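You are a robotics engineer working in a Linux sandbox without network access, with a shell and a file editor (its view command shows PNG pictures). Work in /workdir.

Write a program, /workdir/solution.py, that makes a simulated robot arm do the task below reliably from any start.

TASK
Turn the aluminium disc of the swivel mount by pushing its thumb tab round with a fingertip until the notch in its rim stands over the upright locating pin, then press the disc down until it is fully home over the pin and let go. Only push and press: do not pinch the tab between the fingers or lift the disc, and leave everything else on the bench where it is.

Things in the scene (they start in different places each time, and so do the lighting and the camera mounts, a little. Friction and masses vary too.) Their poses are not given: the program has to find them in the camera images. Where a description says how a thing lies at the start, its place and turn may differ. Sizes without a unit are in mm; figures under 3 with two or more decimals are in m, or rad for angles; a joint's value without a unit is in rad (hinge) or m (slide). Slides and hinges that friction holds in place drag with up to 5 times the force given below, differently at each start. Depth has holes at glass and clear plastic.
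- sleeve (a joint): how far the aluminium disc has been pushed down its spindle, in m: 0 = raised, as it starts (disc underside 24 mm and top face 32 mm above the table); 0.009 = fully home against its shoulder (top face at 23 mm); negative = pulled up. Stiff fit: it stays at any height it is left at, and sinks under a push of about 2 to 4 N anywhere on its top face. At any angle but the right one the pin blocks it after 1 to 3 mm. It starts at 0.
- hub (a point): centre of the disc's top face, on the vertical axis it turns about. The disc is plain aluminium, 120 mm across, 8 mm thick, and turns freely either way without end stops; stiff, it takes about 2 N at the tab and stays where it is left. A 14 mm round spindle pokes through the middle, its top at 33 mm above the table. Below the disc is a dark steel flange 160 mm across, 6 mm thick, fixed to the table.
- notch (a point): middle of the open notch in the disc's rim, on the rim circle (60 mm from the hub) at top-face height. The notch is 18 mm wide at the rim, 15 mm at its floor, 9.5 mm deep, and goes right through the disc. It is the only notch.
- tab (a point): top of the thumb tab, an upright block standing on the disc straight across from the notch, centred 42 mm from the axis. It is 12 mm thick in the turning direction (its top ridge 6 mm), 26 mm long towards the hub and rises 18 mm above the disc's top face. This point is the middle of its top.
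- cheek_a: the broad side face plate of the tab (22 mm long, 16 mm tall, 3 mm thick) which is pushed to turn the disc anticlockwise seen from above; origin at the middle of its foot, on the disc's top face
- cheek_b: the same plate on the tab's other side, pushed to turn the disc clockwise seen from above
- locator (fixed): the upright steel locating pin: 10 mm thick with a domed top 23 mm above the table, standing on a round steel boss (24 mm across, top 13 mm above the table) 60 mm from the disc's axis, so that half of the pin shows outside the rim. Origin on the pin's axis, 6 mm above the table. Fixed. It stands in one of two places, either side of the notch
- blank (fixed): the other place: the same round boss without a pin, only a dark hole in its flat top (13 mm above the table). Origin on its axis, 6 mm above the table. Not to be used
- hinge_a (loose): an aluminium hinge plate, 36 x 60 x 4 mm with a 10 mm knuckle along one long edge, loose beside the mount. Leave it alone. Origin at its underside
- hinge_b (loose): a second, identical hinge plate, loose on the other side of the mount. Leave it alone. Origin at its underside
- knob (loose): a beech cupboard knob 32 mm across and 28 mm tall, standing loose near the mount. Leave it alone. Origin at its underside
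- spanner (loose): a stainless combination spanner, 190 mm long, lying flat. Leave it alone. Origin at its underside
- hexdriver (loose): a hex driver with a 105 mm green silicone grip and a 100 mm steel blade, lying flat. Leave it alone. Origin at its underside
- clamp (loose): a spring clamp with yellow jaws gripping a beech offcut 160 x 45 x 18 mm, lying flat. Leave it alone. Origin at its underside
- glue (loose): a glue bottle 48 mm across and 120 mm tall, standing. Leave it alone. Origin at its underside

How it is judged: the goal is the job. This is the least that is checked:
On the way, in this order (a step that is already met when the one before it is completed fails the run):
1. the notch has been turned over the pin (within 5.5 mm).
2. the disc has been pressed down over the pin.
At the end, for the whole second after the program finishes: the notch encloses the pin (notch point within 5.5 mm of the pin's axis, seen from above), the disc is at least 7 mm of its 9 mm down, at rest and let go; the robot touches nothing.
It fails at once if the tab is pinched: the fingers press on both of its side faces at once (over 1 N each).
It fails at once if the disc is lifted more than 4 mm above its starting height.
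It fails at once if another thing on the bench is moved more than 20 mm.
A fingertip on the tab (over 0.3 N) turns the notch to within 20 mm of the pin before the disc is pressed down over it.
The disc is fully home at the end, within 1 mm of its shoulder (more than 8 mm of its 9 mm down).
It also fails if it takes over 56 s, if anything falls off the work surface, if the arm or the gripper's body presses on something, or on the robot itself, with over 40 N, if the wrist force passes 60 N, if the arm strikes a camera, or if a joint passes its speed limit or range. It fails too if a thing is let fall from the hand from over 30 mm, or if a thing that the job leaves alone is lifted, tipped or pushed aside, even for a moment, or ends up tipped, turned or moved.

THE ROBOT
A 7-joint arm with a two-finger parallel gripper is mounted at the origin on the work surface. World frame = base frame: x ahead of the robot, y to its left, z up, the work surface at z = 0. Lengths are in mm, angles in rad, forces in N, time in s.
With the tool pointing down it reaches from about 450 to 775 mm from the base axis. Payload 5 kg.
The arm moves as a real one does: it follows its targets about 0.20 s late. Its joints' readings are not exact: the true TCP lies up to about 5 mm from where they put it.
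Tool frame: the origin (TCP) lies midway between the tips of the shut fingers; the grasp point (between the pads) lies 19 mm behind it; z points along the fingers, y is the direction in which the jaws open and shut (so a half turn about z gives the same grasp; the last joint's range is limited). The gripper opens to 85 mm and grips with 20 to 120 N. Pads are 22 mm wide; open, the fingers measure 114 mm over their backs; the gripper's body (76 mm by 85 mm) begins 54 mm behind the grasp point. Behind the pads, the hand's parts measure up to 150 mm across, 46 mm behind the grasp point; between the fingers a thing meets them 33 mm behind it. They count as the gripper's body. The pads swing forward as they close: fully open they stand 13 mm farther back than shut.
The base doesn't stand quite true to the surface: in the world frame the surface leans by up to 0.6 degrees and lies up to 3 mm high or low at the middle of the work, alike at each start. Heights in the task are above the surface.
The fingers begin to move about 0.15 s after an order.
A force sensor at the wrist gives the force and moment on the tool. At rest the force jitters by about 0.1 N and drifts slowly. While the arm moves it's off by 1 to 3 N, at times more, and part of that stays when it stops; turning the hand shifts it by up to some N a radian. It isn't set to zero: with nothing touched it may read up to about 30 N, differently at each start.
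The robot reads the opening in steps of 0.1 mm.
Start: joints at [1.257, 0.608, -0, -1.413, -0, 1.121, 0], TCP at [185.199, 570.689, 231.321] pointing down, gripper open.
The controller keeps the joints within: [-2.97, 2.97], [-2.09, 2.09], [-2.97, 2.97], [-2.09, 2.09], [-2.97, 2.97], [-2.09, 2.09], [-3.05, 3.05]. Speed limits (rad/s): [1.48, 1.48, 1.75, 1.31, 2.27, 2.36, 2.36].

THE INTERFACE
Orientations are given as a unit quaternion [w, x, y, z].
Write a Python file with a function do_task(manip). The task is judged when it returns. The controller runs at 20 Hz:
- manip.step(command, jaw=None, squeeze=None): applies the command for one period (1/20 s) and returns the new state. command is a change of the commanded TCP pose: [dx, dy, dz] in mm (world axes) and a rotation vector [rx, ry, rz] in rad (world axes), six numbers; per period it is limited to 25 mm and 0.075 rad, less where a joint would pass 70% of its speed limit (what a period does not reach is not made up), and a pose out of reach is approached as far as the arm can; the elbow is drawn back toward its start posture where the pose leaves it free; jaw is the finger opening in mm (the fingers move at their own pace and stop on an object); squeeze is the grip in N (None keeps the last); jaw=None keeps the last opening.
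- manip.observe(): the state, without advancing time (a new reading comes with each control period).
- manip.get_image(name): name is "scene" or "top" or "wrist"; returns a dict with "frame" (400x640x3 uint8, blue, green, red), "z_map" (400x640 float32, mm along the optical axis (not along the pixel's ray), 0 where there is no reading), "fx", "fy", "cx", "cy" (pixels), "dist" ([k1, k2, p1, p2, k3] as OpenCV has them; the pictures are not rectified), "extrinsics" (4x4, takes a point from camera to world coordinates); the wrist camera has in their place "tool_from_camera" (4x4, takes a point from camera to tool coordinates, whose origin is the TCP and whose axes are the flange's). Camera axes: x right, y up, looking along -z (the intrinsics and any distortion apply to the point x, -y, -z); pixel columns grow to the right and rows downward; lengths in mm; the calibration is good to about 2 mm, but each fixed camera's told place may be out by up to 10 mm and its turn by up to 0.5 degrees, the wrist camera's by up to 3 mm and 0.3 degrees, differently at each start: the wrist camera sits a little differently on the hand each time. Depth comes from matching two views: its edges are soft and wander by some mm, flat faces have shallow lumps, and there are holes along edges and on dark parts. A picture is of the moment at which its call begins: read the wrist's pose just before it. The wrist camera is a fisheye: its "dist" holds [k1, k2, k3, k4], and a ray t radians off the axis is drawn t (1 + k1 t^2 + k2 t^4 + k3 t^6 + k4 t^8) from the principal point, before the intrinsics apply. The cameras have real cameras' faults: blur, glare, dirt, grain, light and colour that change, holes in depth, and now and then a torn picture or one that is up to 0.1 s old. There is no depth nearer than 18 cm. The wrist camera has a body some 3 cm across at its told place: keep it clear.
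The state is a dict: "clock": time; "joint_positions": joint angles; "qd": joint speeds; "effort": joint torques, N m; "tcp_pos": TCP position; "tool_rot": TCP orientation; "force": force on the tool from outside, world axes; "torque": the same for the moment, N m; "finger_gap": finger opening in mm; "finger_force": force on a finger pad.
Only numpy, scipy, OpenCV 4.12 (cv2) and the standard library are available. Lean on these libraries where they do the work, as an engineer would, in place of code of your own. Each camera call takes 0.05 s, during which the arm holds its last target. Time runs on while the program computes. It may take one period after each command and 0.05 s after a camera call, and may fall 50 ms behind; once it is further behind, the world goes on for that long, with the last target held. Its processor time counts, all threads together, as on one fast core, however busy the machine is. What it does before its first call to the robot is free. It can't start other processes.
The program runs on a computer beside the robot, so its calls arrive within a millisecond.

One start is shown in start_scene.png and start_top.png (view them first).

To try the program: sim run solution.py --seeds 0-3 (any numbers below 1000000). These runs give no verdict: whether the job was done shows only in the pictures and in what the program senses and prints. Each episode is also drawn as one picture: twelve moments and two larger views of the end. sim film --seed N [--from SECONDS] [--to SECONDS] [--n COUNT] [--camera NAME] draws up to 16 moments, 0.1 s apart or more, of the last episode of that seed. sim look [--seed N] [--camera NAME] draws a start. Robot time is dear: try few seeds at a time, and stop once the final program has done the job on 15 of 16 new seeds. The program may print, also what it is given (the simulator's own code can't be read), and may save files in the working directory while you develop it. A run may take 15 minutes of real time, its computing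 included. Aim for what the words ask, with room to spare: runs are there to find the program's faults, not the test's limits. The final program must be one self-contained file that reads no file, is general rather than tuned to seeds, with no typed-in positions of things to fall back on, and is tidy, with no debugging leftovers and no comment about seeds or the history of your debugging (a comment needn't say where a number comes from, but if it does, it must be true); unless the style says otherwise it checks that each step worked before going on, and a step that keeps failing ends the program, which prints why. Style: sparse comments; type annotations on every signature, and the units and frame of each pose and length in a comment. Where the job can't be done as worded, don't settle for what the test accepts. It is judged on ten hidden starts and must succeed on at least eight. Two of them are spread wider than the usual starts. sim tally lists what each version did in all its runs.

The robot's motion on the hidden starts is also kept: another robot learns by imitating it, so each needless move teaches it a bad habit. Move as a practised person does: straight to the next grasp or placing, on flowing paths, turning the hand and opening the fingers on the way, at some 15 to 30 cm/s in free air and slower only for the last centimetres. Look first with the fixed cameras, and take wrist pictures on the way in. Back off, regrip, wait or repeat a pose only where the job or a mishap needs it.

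View /workdir/start_scene.png

View /workdir/start_top.png

```bash
cd /workdir; ls -la; sim --help; sim run --help; sim look --help; sim film --help; nproc; python3 -c "import cv2,scipy,numpy;print(cv2.__version__,scipy.__version__,numpy.__version__)"; python3 -c "import matplotlib"
```

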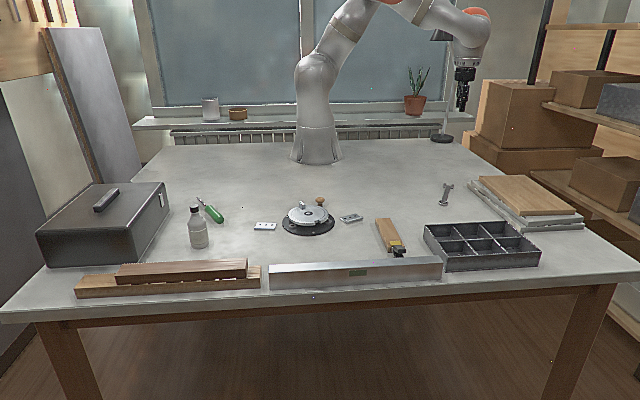

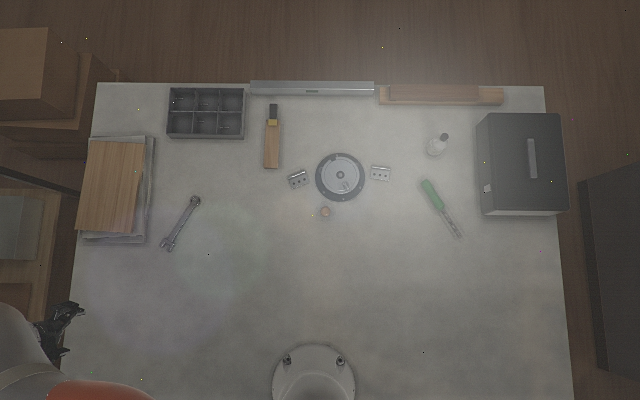

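```text
total 772
drwxr-xr-x  3 agent agent   4096 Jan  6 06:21 .
drwxr-xr-x 23 root  root    4096 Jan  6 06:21 ..
drwxr-xr-x  2 agent agent   4096 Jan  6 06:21 pics
-rw-r--r--  1 agent agent 443724 Jan  1  1970 start_scene.png
-rw-r--r--  1 agent agent 331736 Jan  1  1970 start_top.png
usage: sim [-h] {run,look,film,tally} ...

positional arguments:
  {run,look,film,tally}

options:
  -h, --help            show this help message and exit
usage: sim run [-h] [--seeds SEEDS] [--film] program

positional arguments:
  program

options:
  -h, --help     show this help message and exit
  --seeds SEEDS
  --film
usage: sim look [-h] [--seed SEED] [--camera CAMERA]

options:
  -h, --help       show this help message and exit
  --seed SEED
  --camera CAMERA
usage: sim film [-h] [--seed SEED] [--from START] [--to STOP] [--n N]
                [--camera CAMERA]

options:
  -h, --help       show this help message and exit
  --seed SEED
  --from START
  --to STOP
  --n N
  --camera CAMERA
4
4.12.0 1.16.1 2.3.5
Traceback (most recent call last):
  File "<string>", line 1, in <module>
    import matplotlib
ModuleNotFoundError: No module named 'matplotlib'
```

```bash
cd /workdir; ls pics; sim look --seed 1 --camera wrist; sim look --seed 1 --camera top; sim look --seed 2 --camera top;sim look --seed 2; ls pics; sim tally
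cat > probe0.py <<'E'
import pickle, numpy as np, time
def do_task(manip):
    s=manip.observe(); print(s)
    d={n:manip.get_image(n) for n in ("top","scene","wrist")}
    for n in d: print(n,{k:v for k,v in d[n].items() if k not in("frame","z_map")})
    d['s']=s
    pickle.dump(d,open('data/p0_%d.pkl'%(time.time()*1000%1e8),'wb'))
E
mkdir -p data; sim run probe0.py --seeds 0-3
```

```text
picture: /workdir/pics/look_1.png
picture: /workdir/pics/look_2.png
picture: /workdir/pics/look_3.png
picture: /workdir/pics/look_4.png
look_1.png
look_2.png
look_3.png
look_4.png
no runs yet
seed 0: ran (1.45 s)
  peaks (forces smoothed over 0.04 s; joint_speed as a share of its limit): {'wrist_N': 0.03, 'joint_speed': 0.0}
  printed:
    {'clock': 0.0, 'joint_positions': array([ 1.25699191e+00,  6.07795641e-01,  1.55588542e-05, -1.41319658e+00,
           -3.10692643e-08,  1.12057954e+00,  1.53488405e-05]), 'qd': array([-1.33155495e-03, -4.27937622e-04, -1.07838175e-03,  3.00129064e-05,
            5.34203947e-04,  2.14281109e-03,  1.82827736e-04]), 'effort': array([ 3.17434233e-01, -5.83065988e+01, -2.96707911e-01,  2.38029883e+01,
           -6.32435039e-01,  1.50869411e-02,  9.77373232e-03]), 'tcp_pos': array([185.19805965, 570.69848336, 231.32494185]), 'tool_rot': array([-9.72404260e-06,  8.08913446e-01,  5.87927747e-01,  5.84633285e-06]), 'force': array([ 2.50477818,  4.62800406, -7.74003   ]), 'torque': array([ 0.11631709, -0.14929186, -0.0532938 ]), 'finger_force': 0.0, 'finger_gap': 85.426}
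    top {'fx': 382.61111111111114, 'fy': 382.61111111111114, 'cx': 319.5, 'cy': 199.5, 'dist': array([-0.,  0.,  0.,  0.,  0.]), 'extrinsics': array([[-1.01525543e-02,  9.83038368e-01, -1.83118793e-01,
             3.42842353e+02],
           [-9.99945874e-01, -9.56420899e-03,  4.09581333e-03,
            -1.41711261e+01],
           [ 2.27495525e-03,  1.83150464e-01,  9.83082261e-01,
             1.18337647e+03],
           [ 0.00000000e+00,  0.00000000e+00,  0.00000000e+00,
             1.00000000e+00]])}
    scene {'fx': 366.35, 'fy': 366.46, 'cx': 321.98, 'cy': 193.03, 'dist': array([-0.0326 ,  0.03686, -0.00016, -0.00024, -0.01284]), 'extrinsics': array([[ 1.02772852e-01, -4.28118008e-01,  8.97860074e-01,
             1.57758358e+03],
           [ 9.94670619e-01,  3.67431183e-02, -9.63343264e-02,
            -1.14269759e+02],
           [ 8.25228098e-03,  9.02975589e-01,  4.29612599e-01,
             5.57022988e+02],
           [ 0.00000000e+00,  0.00000000e+00,  0.00000000e+00,
             1.00000000e+00]])}
    wrist {'fx': 419.3, 'fy': 419.0, 'cx': 319.5, 'cy': 199.5, 'dist': array([-0.012,  0.   ,  0.   ,  0.   ]), 'tool_from_camera': array([[-1.07797253e-04,  9.61925583e-01,  2.73311472e-01,
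             6.88868182e+01],
           [ 9.99999377e-01,  4.07424090e-04, -1.03952632e-03,
            -1.35072772e+00],
           [-1.11130064e-03,  2.73311190e-01, -9.61925028e-01,
            -1.41652885e+02],
           [ 0.00000000e+00,  0.00000000e+00,  0.00000000e+00,
             1.00000000e+00]])}
seed 1: ran (1.45 s)
  peaks (forces smoothed over 0.04 s; joint_speed as a share of its limit): {'wrist_N': 0.03, 'joint_speed': 0.0}
  printed:
    {'clock': 0.0, 'joint_positions': array([ 1.25700174e+00,  6.07804643e-01,  1.86021884e-06, -1.41320636e+00,
            2.74372427e-06,  1.12060552e+00, -4.06645390e-06]), 'qd': array([-1.14342440e-03,  4.98465961e-05,  1.37614656e-03,  1.14298397e-03,
            6.95696472e-04,  1.16626670e-03,  5.51409760e-04]), 'effort': array([ 3.18863666e-01, -5.82959625e+01, -2.91594634e-01,  2.38156496e+01,
           -6.22960321e-01,  1.91720411e-02,  9.60719583e-03]), 'tcp_pos': array([185.19492994, 570.68523603, 231.31601943]), 'tool_rot': array([ 5.58774629e-06,  8.08908512e-01,  5.87934536e-01, -1.06922443e-05]), 'force': array([ 0.63774967, -4.54475483, -1.99945296]), 'torque': array([-0.04806767,  0.00811445, -0.04889228]), 'finger_force': 0.0, 'finger_gap': 85.426}
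    top {'fx': 382.61111111111114, 'fy': 382.61111111111114, 'cx': 319.5, 'cy': 199.5, 'dist': array([-0.,  0.,  0.,  0.,  0.]), 'extrinsics': array([[-1.96634957e-02,  9.81250744e-01, -1.91729819e-01,
             3.20288999e+02],
           [-9.99786533e-01, -2.05148162e-02, -2.45595818e-03,
            -2.07240738e+00],
           [-6.34321278e-03,  1.91640598e-01,  9.81444672e-01,
             1.20112227e+03],
           [ 0.00000000e+00,  0.00000000e+00,  0.00000000e+00,
             1.00000000e+00]])}
    scene {'fx': 366.35, 'fy': 366.46, 'cx': 321.98, 'cy': 193.03, 'dist': array([-0.0326 ,  0.03686, -0.00016, -0.00024, -0.01284]), 'extrinsics': array([[ 1.26999823e-01, -4.06396136e-01,  9.04827732e-01,
             1.58234479e+03],
           [ 9.91847170e-01,  4.23747842e-02, -1.20181404e-01,
            -1.34553573e+02],
           [ 1.04993782e-02,  9.12713842e-01,  4.08464448e-01,
             5.14862159e+02],
           [ 0.00000000e+00,  0.00000000e+00,  0.00000000e+00,
             1.00000000e+00]])}
    wrist {'fx': 419.3, 'fy': 419.0, 'cx': 319.5, 'cy': 199.5, 'dist': array([-0.012,  0.   ,  0.   ,  0.   ]), 'tool_from_camera': array([[-1.07797253e-04,  9.61925583e-01,  2.73311472e-01,
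             6.88870649e+01],
           [ 9.99999377e-01,  4.07424090e-04, -1.03952632e-03,
            -1.35358483e+00],
           [-1.11130064e-03,  2.73311190e-01, -9.61925028e-01,
            -1.41651076e+02],
           [ 0.00000000e+00,  0.00000000e+00,  0.00000000e+00,
             1.00000000e+00]])}
seed 2: ran (1.45 s)
  peaks (forces smoothed over 0.04 s; joint_speed as a share of its limit): {'wrist_N': 0.03, 'joint_speed': 0.0}
  printed:
    {'clock': 0.0, 'joint_positions': array([ 1.25701496e+00,  6.07804979e-01,  8.17778543e-06, -1.41319750e+00,
           -7.94314340e-06,  1.12061340e+00,  2.47979136e-06]), 'qd': array([ 0.00075695,  0.00056315,  0.00075809, -0.0009079 ,  0.00053688,
            0.00050982,  0.00015372]), 'effort': array([ 3.17242349e-01, -5.83057254e+01, -3.07491486e-01,  2.38028722e+01,
           -6.29521100e-01,  1.58088144e-02, -1.73115161e-03]), 'tcp_pos': array([185.18727704, 570.68960436, 231.31900909]), 'tool_rot': array([ 7.83081576e-06,  8.08903658e-01,  5.87941214e-01, -8.66335613e-06]), 'force': array([-0.1889403 , -1.62269569, -6.67761115]), 'torque': array([ 0.0534697 ,  0.09678988, -0.02624824]), 'finger_force': 0.0, 'finger_gap': 85.426}
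    top {'fx': 382.61111111111114, 'fy': 382.61111111111114, 'cx': 319.5, 'cy': 199.5, 'dist': array([-0.,  0.,  0.,  0.,  0.]), 'extrinsics': array([[ 1.35781731e-02,  9.81916880e-01, -1.88824982e-01,
             3.35169752e+02],
           [-9.99525821e-01,  1.85481654e-02,  2.45784327e-02,
             1.29789189e+01],
           [ 2.76363349e-02,  1.88401714e-01,  9.81703126e-01,
             1.21097083e+03],
           [ 0.00000000e+00,  0.00000000e+00,  0.00000000e+00,
             1.00000000e+00]])}
    scene {'fx': 366.35, 'fy': 366.46, 'cx': 321.98, 'cy': 193.03, 'dist': array([-0.0326 ,  0.03686, -0.00016, -0.00024, -0.01284]), 'extrinsics': array([[ 9.36005603e-02, -4.22055362e-01,  9.01725128e-01,
             1.59571223e+03],
           [ 9.95433207e-01,  5.67310646e-02, -7.67744557e-02,
            -1.04906460e+02],
           [-1.87527558e-02,  9.04793268e-01,  4.25437982e-01,
             5.38919537e+02],
           [ 0.00000000e+00,  0.00000000e+00,  0.00000000e+00,
             1.00000000e+00]])}
    wrist {'fx': 419.3, 'fy': 419.0, 'cx': 319.5, 'cy': 199.5, 'dist': array([-0.012,  0.   ,  0.   ,  0.   ]), 'tool_from_camera': array([[-1.07797253e-04,  9.61925583e-01,  2.73311472e-01,
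             6.88878538e+01],
           [ 9.99999377e-01,  4.07424090e-04, -1.03952632e-03,
            -1.35676172e+00],
           [-1.11130064e-03,  2.73311190e-01, -9.61925028e-01,
            -1.41649049e+02],
           [ 0.00000000e+00,  0.00000000e+00,  0.00000000e+00,
             1.00000000e+00]])}
seed 3: ran (1.45 s)
  peaks (forces smoothed over 0.04 s; joint_speed as a share of its limit): {'wrist_N': 0.03, 'joint_speed': 0.0}
  printed:
    {'clock': 0.0, 'joint_positions': array([ 1.25700543e+00,  6.07803212e-01, -1.63307412e-06, -1.41319861e+00,
            1.59640434e-05,  1.12060035e+00,  5.57716982e-06]), 'qd': array([ 8.54036976e-05,  8.17064902e-04, -2.66792252e-04, -6.08360205e-04,
           -8.64161917e-05, -5.93068351e-04, -1.40477170e-05]), 'effort': array([ 3.28041007e-01, -5.83011834e+01, -3.01938370e-01,  2.37931586e+01,
           -6.29797625e-01,  2.19824134e-02,  1.18270456e-02]), 'tcp_pos': array([185.19297956, 570.69154704, 231.31966745]), 'tool_rot': array([-2.63862764e-06,  8.08912795e-01,  5.87928644e-01, -7.80015128e-06]), 'force': array([2.22480152, 0.0832062 , 0.38776144]), 'torque': array([ 0.00176029, -0.03295891, -0.01998361]), 'finger_force': 0.0, 'finger_gap': 85.426}
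    top {'fx': 382.61111111111114, 'fy': 382.61111111111114, 'cx': 319.5, 'cy': 199.5, 'dist': array([-0.,  0.,  0.,  0.,  0.]), 'extrinsics': array([[ 2.33370345e-02,  9.87298704e-01, -1.57151686e-01,
             3.47733416e+02],
           [-9.99721752e-01,  2.25066173e-02, -7.06188368e-03,
            -3.57021565e+00],
           [-3.43523575e-03,  1.57272762e-01,  9.87549228e-01,
             1.21112309e+03],
           [ 0.00000000e+00,  0.00000000e+00,  0.00000000e+00,
             1.00000000e+00]])}
    scene {'fx': 366.35, 'fy': 366.46, 'cx': 321.98, 'cy': 193.03, 'dist': array([-0.0326 ,  0.03686, -0.00016, -0.00024, -0.01284]), 'extrinsics': array([[ 1.00967923e-01, -4.26082847e-01,  8.99032194e-01,
             1.59622875e+03],
           [ 9.94855827e-01,  5.06949444e-02, -8.77035110e-02,
            -1.19442389e+02],
           [-8.20742547e-03,  9.03262659e-01,  4.29009566e-01,
             5.40500166e+02],
           [ 0.00000000e+00,  0.00000000e+00,  0.00000000e+00,
             1.00000000e+00]])}
    wrist {'fx': 419.3, 'fy': 419.0, 'cx': 319.5, 'cy': 199.5, 'dist': array([-0.012,  0.   ,  0.   ,  0.   ]), 'tool_from_camera': array([[-1.07797253e-04,  9.61925583e-01,  2.73311472e-01,
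             6.88879591e+01],
           [ 9.99999377e-01,  4.07424090e-04, -1.03952632e-03,
            -1.35244045e+00],
           [-1.11130064e-03,  2.73311190e-01, -9.61925028e-01,
            -1.41651742e+02],
           [ 0.00000000e+00,  0.00000000e+00,  0.00000000e+00,
             1.00000000e+00]])}
4 run
```

```bash
cd /workdir; cat > v0.py <<'E'
import pickle,glob,cv2,numpy as np,os
fs=sorted(glob.glob('data/p0_*'),key=os.path.getmtime)
rows=[];full=[]
for f in fs:
    d=pickle.load(open(f,'rb')); r=[]
    for n in('top','scene'):
        c=d[n];E=c['extrinsics'];p=np.linalg.inv(E)@[620,0,20,1]
        u=int(c['cx']+c['fx']*p[0]/-p[2]);v=int(c['cy']-c['fy']*p[1]/-p[2])
        sl=np.s_[v-60:v+60,u-70:u+70]
        r.append(cv2.resize(c['frame'][sl],None,fx=3.5,fy=3.5,interpolation=cv2.INTER_CUBIC))
        if n=='top':
            vv,uu=np.mgrid[:400,:640];z=c['z_map']
            P=np.stack([(uu-c['cx'])/c['fx']*z,-(vv-c['cy'])/c['fy']*z,-z],-1)@E[:3,:3].T+E[:3,3]
            h=cv2.applyColorMap(np.clip((P[...,2]+15)*3.5,0,255).astype('u1'),cv2.COLORMAP_TURBO);h[z==0]=0
            r.append(cv2.resize(h[sl],None,fx=3.5,fy=3.5,interpolation=cv2.INTER_NEAREST))
    rows.append(np.hstack(r))
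cv2.imwrite('a.png',np.vstack(rows))
E
python3 v0.py
```

View /workdir/a.png

View /workdir/pics/look_1.png

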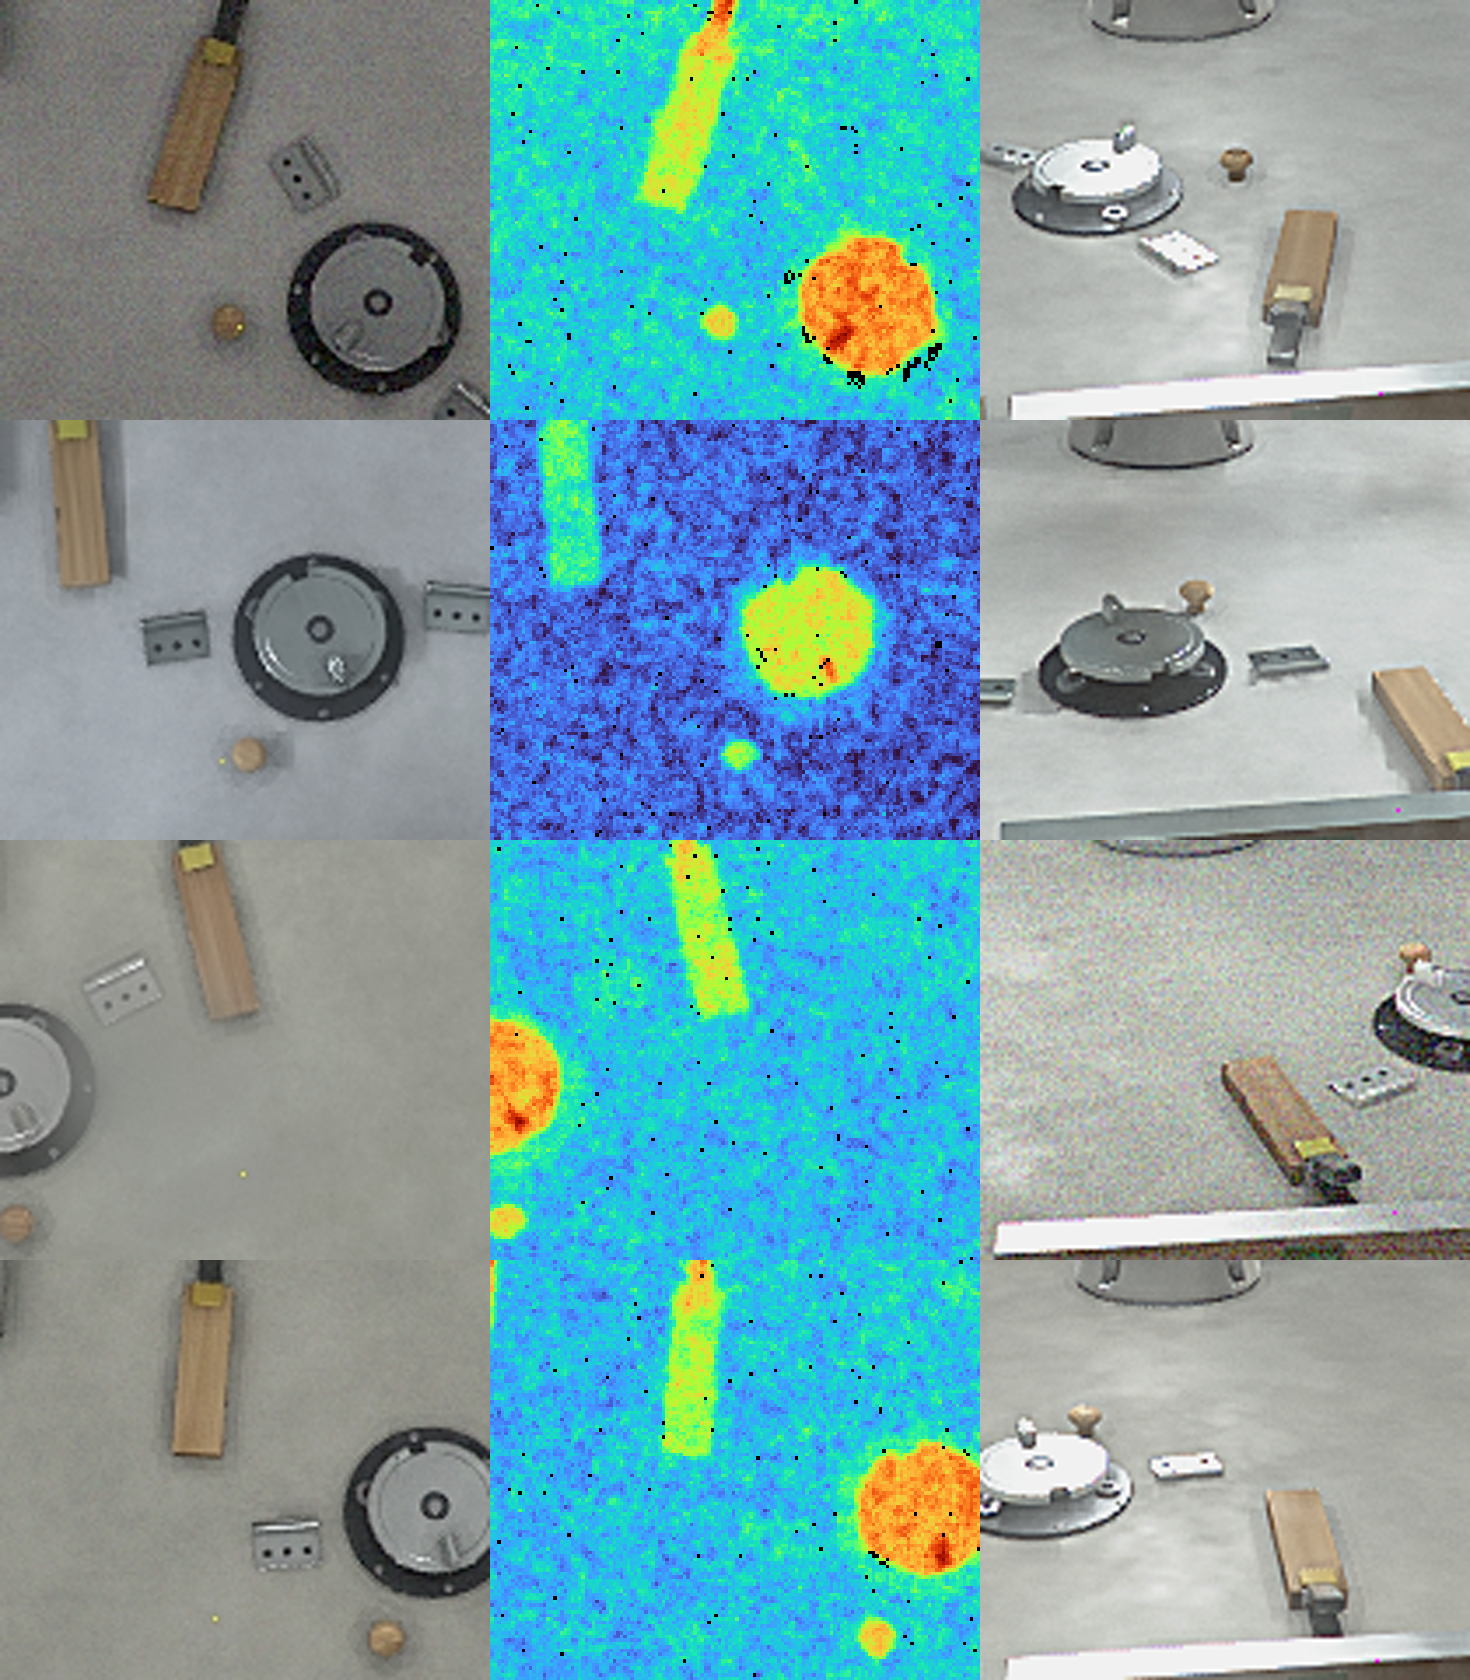

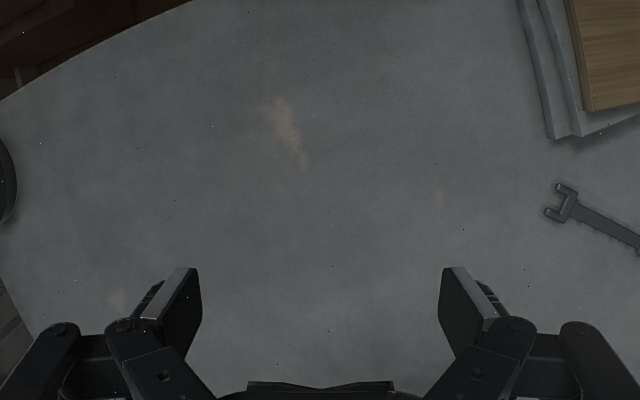

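```bash
cd /workdir; cat > probe1.py <<'E'
import pickle, numpy as np, time, cv2
from scipy.spatial.transform import Rotation as Rot
def cloud(c):
    vv,uu=np.mgrid[:400,:640];z=c['z_map'];E=c['extrinsics']
    return np.stack([(uu-c['cx'])/c['fx']*z,-(vv-c['cy'])/c['fy']*z,-z],-1)@E[:3,:3].T+E[:3,3]
def find(c):
    P=cloud(c);ok=c['z_map']>0
    m=ok&(abs(P[...,2])<40)&(P[...,0]>250)&(P[...,0]<900)&(abs(P[...,1])<500)
    Q=P[m][::7];A=np.c_[Q[:,:2],np.ones(len(Q))];w=np.ones(len(Q),bool)
    for t in(15,8,5,5):
        k=np.linalg.lstsq(A[w],Q[w,2],rcond=None)[0];w=abs(A@k-Q[:,2])<t
    H=P[...,2]-(P[...,0]*k[0]+P[...,1]*k[1]+k[2])
    s=c['fx']/1200
    y,x=np.mgrid[-30:31,-30:31];r=np.hypot(x,y)/s
    a=(r<52).astype('f4');b=((r>70)&(r<88)).astype('f4')
    sc=cv2.filter2D((ok&(abs(H-32)<9)).astype('f4'),-1,a/a.sum())+cv2.filter2D((ok&(abs(H)<14)).astype('f4'),-1,b/b.sum())
    v,u=np.unravel_index(sc.argmax(),sc.shape)
    c0=np.median(P[v-3:v+4,u-3:u+4][ok[v-3:v+4,u-3:u+4]],0)
    for _ in range(2):
        d=np.hypot(*(P[...,:2]-c0[:2]).transpose(2,0,1));m=ok&(d<75)&(H>19);c0=P[m].mean(0)
    m=ok&(d>28)&(d<54);an=np.arctan2(P[m][:,1]-c0[1],P[m][:,0]-c0[0]);h=H[m]
    g=np.radians(np.arange(0,360,2));W=np.exp(-.5*(((an[None]-g[:,None]+np.pi)%(2*np.pi)-np.pi)/.12)**2)
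    pr=W@h/W.sum(1)
    print('score',sc.max(),c0,k,np.degrees(g[pr.argmax()])-180,pr.max(),np.median(pr))
    return c0,g[pr.argmax()]-np.pi
def down(y): return Rot.from_euler('z',y)*Rot.from_euler('x',np.pi)
def do_task(manip):
    s=manip.observe(); out={'top':manip.get_image('top'),'scene':manip.get_image('scene'),'w':[],'log':[]}
    c,a=find(out['top']);c[2]=32;out['c']=c;out['a']=a
    st={'p':s['tcp_pos'].copy(),'R':Rot.from_quat(s['tool_rot'],scalar_first=True)}
    def go(p,R,T):
        n=int(T*20);p0=st['p'];rv=(R*st['R'].inv()).as_rotvec();u0=0
        for i in range(1,n+9):
            t=min(1,i/n);u=t*t*(3-2*t)
            s=manip.step(np.r_[(p-p0)*(u-u0),rv*(u-u0)],jaw=0,squeeze=60);u0=u
            out['log'].append((p0+(p-p0)*u,s))
        st['p']=p;st['R']=R;print(s['tcp_pos']-p,s['force'],s['finger_gap'])
        out['w'].append((manip.observe(),manip.get_image('wrist')))
    e=np.array([np.cos(a),np.sin(a),0]);t=np.array([-e[1],e[0],0]);z=np.array([0,0,1.])
    go(c-9*e+120*z,down(a),3)
    go(c-15*e+70*z,down(a),.7)
    go(c-38*e+30*z+20*t,down(a),.7)
    go(c-42*e+30*z+20*t,down(a+.78),1)
    pickle.dump(out,open('data/p1_%d.pkl'%(time.time()*1000%1e8),'wb'))
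E
sim run probe1.py --seeds 0-3
cat > v1.py <<'E'
import pickle,glob,cv2,numpy as np,os
fs=sorted(glob.glob('data/p1_*'),key=os.path.getmtime)
ds=[pickle.load(open(f,'rb')) for f in fs]
for k in (0,1):
  cv2.imwrite('a%d.png'%k,np.vstack([np.hstack([w[1]['frame'] for w in d['w'][2*k:2*k+2]]) for d in ds]))
E
python3 v1.py
```

View /workdir/a0.png

View /workdir/a1.png

```text
seed 0: ran (8.6 s)
  peaks (forces smoothed over 0.04 s; joint_speed as a share of its limit): {'wrist_N': 0.75, 'joint_speed': 0.39}
  printed:
    score 1.9496344 [589.3418942  214.23134912  35.13065487] [0.00593167 0.00221114 0.68271205] 36.0 36.12422709167232 31.239650765403297
    [-0.13027842  0.11023069  0.01939144] [ 2.52454751  4.75330045 -7.80610959] 0.0
    [0.01763834 0.00328933 0.22446683] [ 2.76542872  4.56112046 -7.81304574] 0.0
    [ 0.1409602  -0.02436593  0.17777931] [ 2.8504487   4.59007315 -7.89410499] 0.0
    [ 0.01008791  0.00510366 -0.00016722] [ 2.368447    4.97541017 -8.00040173] 0.0
seed 1: ran (8.6 s)
  peaks (forces smoothed over 0.04 s; joint_speed as a share of its limit): {'wrist_N': 0.95, 'joint_speed': 0.45}
  printed:
    score 1.9451652 [617.51119209 -64.46162395  25.40779472] [ 4.99498140e-03  7.00313235e-03 -8.87147684e+00] 24.0 40.86513944237453 32.694116238047805
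    [-0.13007821  0.20804755  0.01477794] [ 0.34419381 -4.22619258 -2.00512756] 0.0
    [0.00463648 0.01202834 0.22267481] [ 0.43772144 -4.75769544 -1.96452903] 0.0
    [ 0.12915042 -0.03898901  0.18304214] [ 0.30893853 -4.53930809 -1.85000544] 0.0
    [ 0.00254103  0.01051173 -0.00416932] [ 0.60069528 -4.58769695 -1.98611338] 0.0
seed 2: ran (8.6 s)
  peaks (forces smoothed over 0.04 s; joint_speed as a share of its limit): {'wrist_N': 0.93, 'joint_speed': 0.43}
  printed:
    score 1.91826 [ 533.38748995 -115.95897023   37.59222225] [0.0100404  0.00102572 0.40296395] -40.0 42.93096942395558 32.21889296874458
    [-0.12658735  0.22221446 -0.00153156] [-0.18647584 -1.91309331 -6.57395048] 0.0
    [ 0.01022245 -0.01234244  0.22178445] [-0.16641575 -1.72452982 -6.4279633 ] 0.0
    [ 0.00937375 -0.15655757  0.17948852] [-0.34245681 -1.92766205 -6.43991988] 0.0
    [ 0.02290087 -0.01158935  0.0014695 ] [-0.65360698 -1.92334675 -6.51539391] 0.0
seed 3: ran (8.6 s)
  peaks (forces smoothed over 0.04 s; joint_speed as a share of its limit): {'wrist_N': 1.03, 'joint_speed': 0.52}
  printed:
    score 1.9577342 [ 588.6558511  -167.06957451   36.59850144] [ 0.00522543 -0.0066076   1.15826515] 18.0 41.71775257395234 31.70486569940697
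    [-0.13438925  0.23912544  0.0116583 ] [ 2.04628592 -0.26590148  0.00361288] 0.0
    [0.01979571 0.00171316 0.22261899] [ 2.04407047 -0.03953274  0.23301215] 0.0
    [ 0.12171568 -0.05986527  0.17066431] [ 2.49264819 -0.18198259  0.06092336] 0.0
    [ 0.01427395  0.00117986 -0.00234303] [ 2.42254848 -0.23252022  0.03646689] 0.0
seed 0 drawn, picture: /workdir/pics/film_8_0.png
seed 1 drawn, picture: /workdir/pics/film_8_1.png
seed 2 drawn, picture: /workdir/pics/film_8_2.png
seed 3 drawn, picture: /workdir/pics/film_8_3.png
4 run
```

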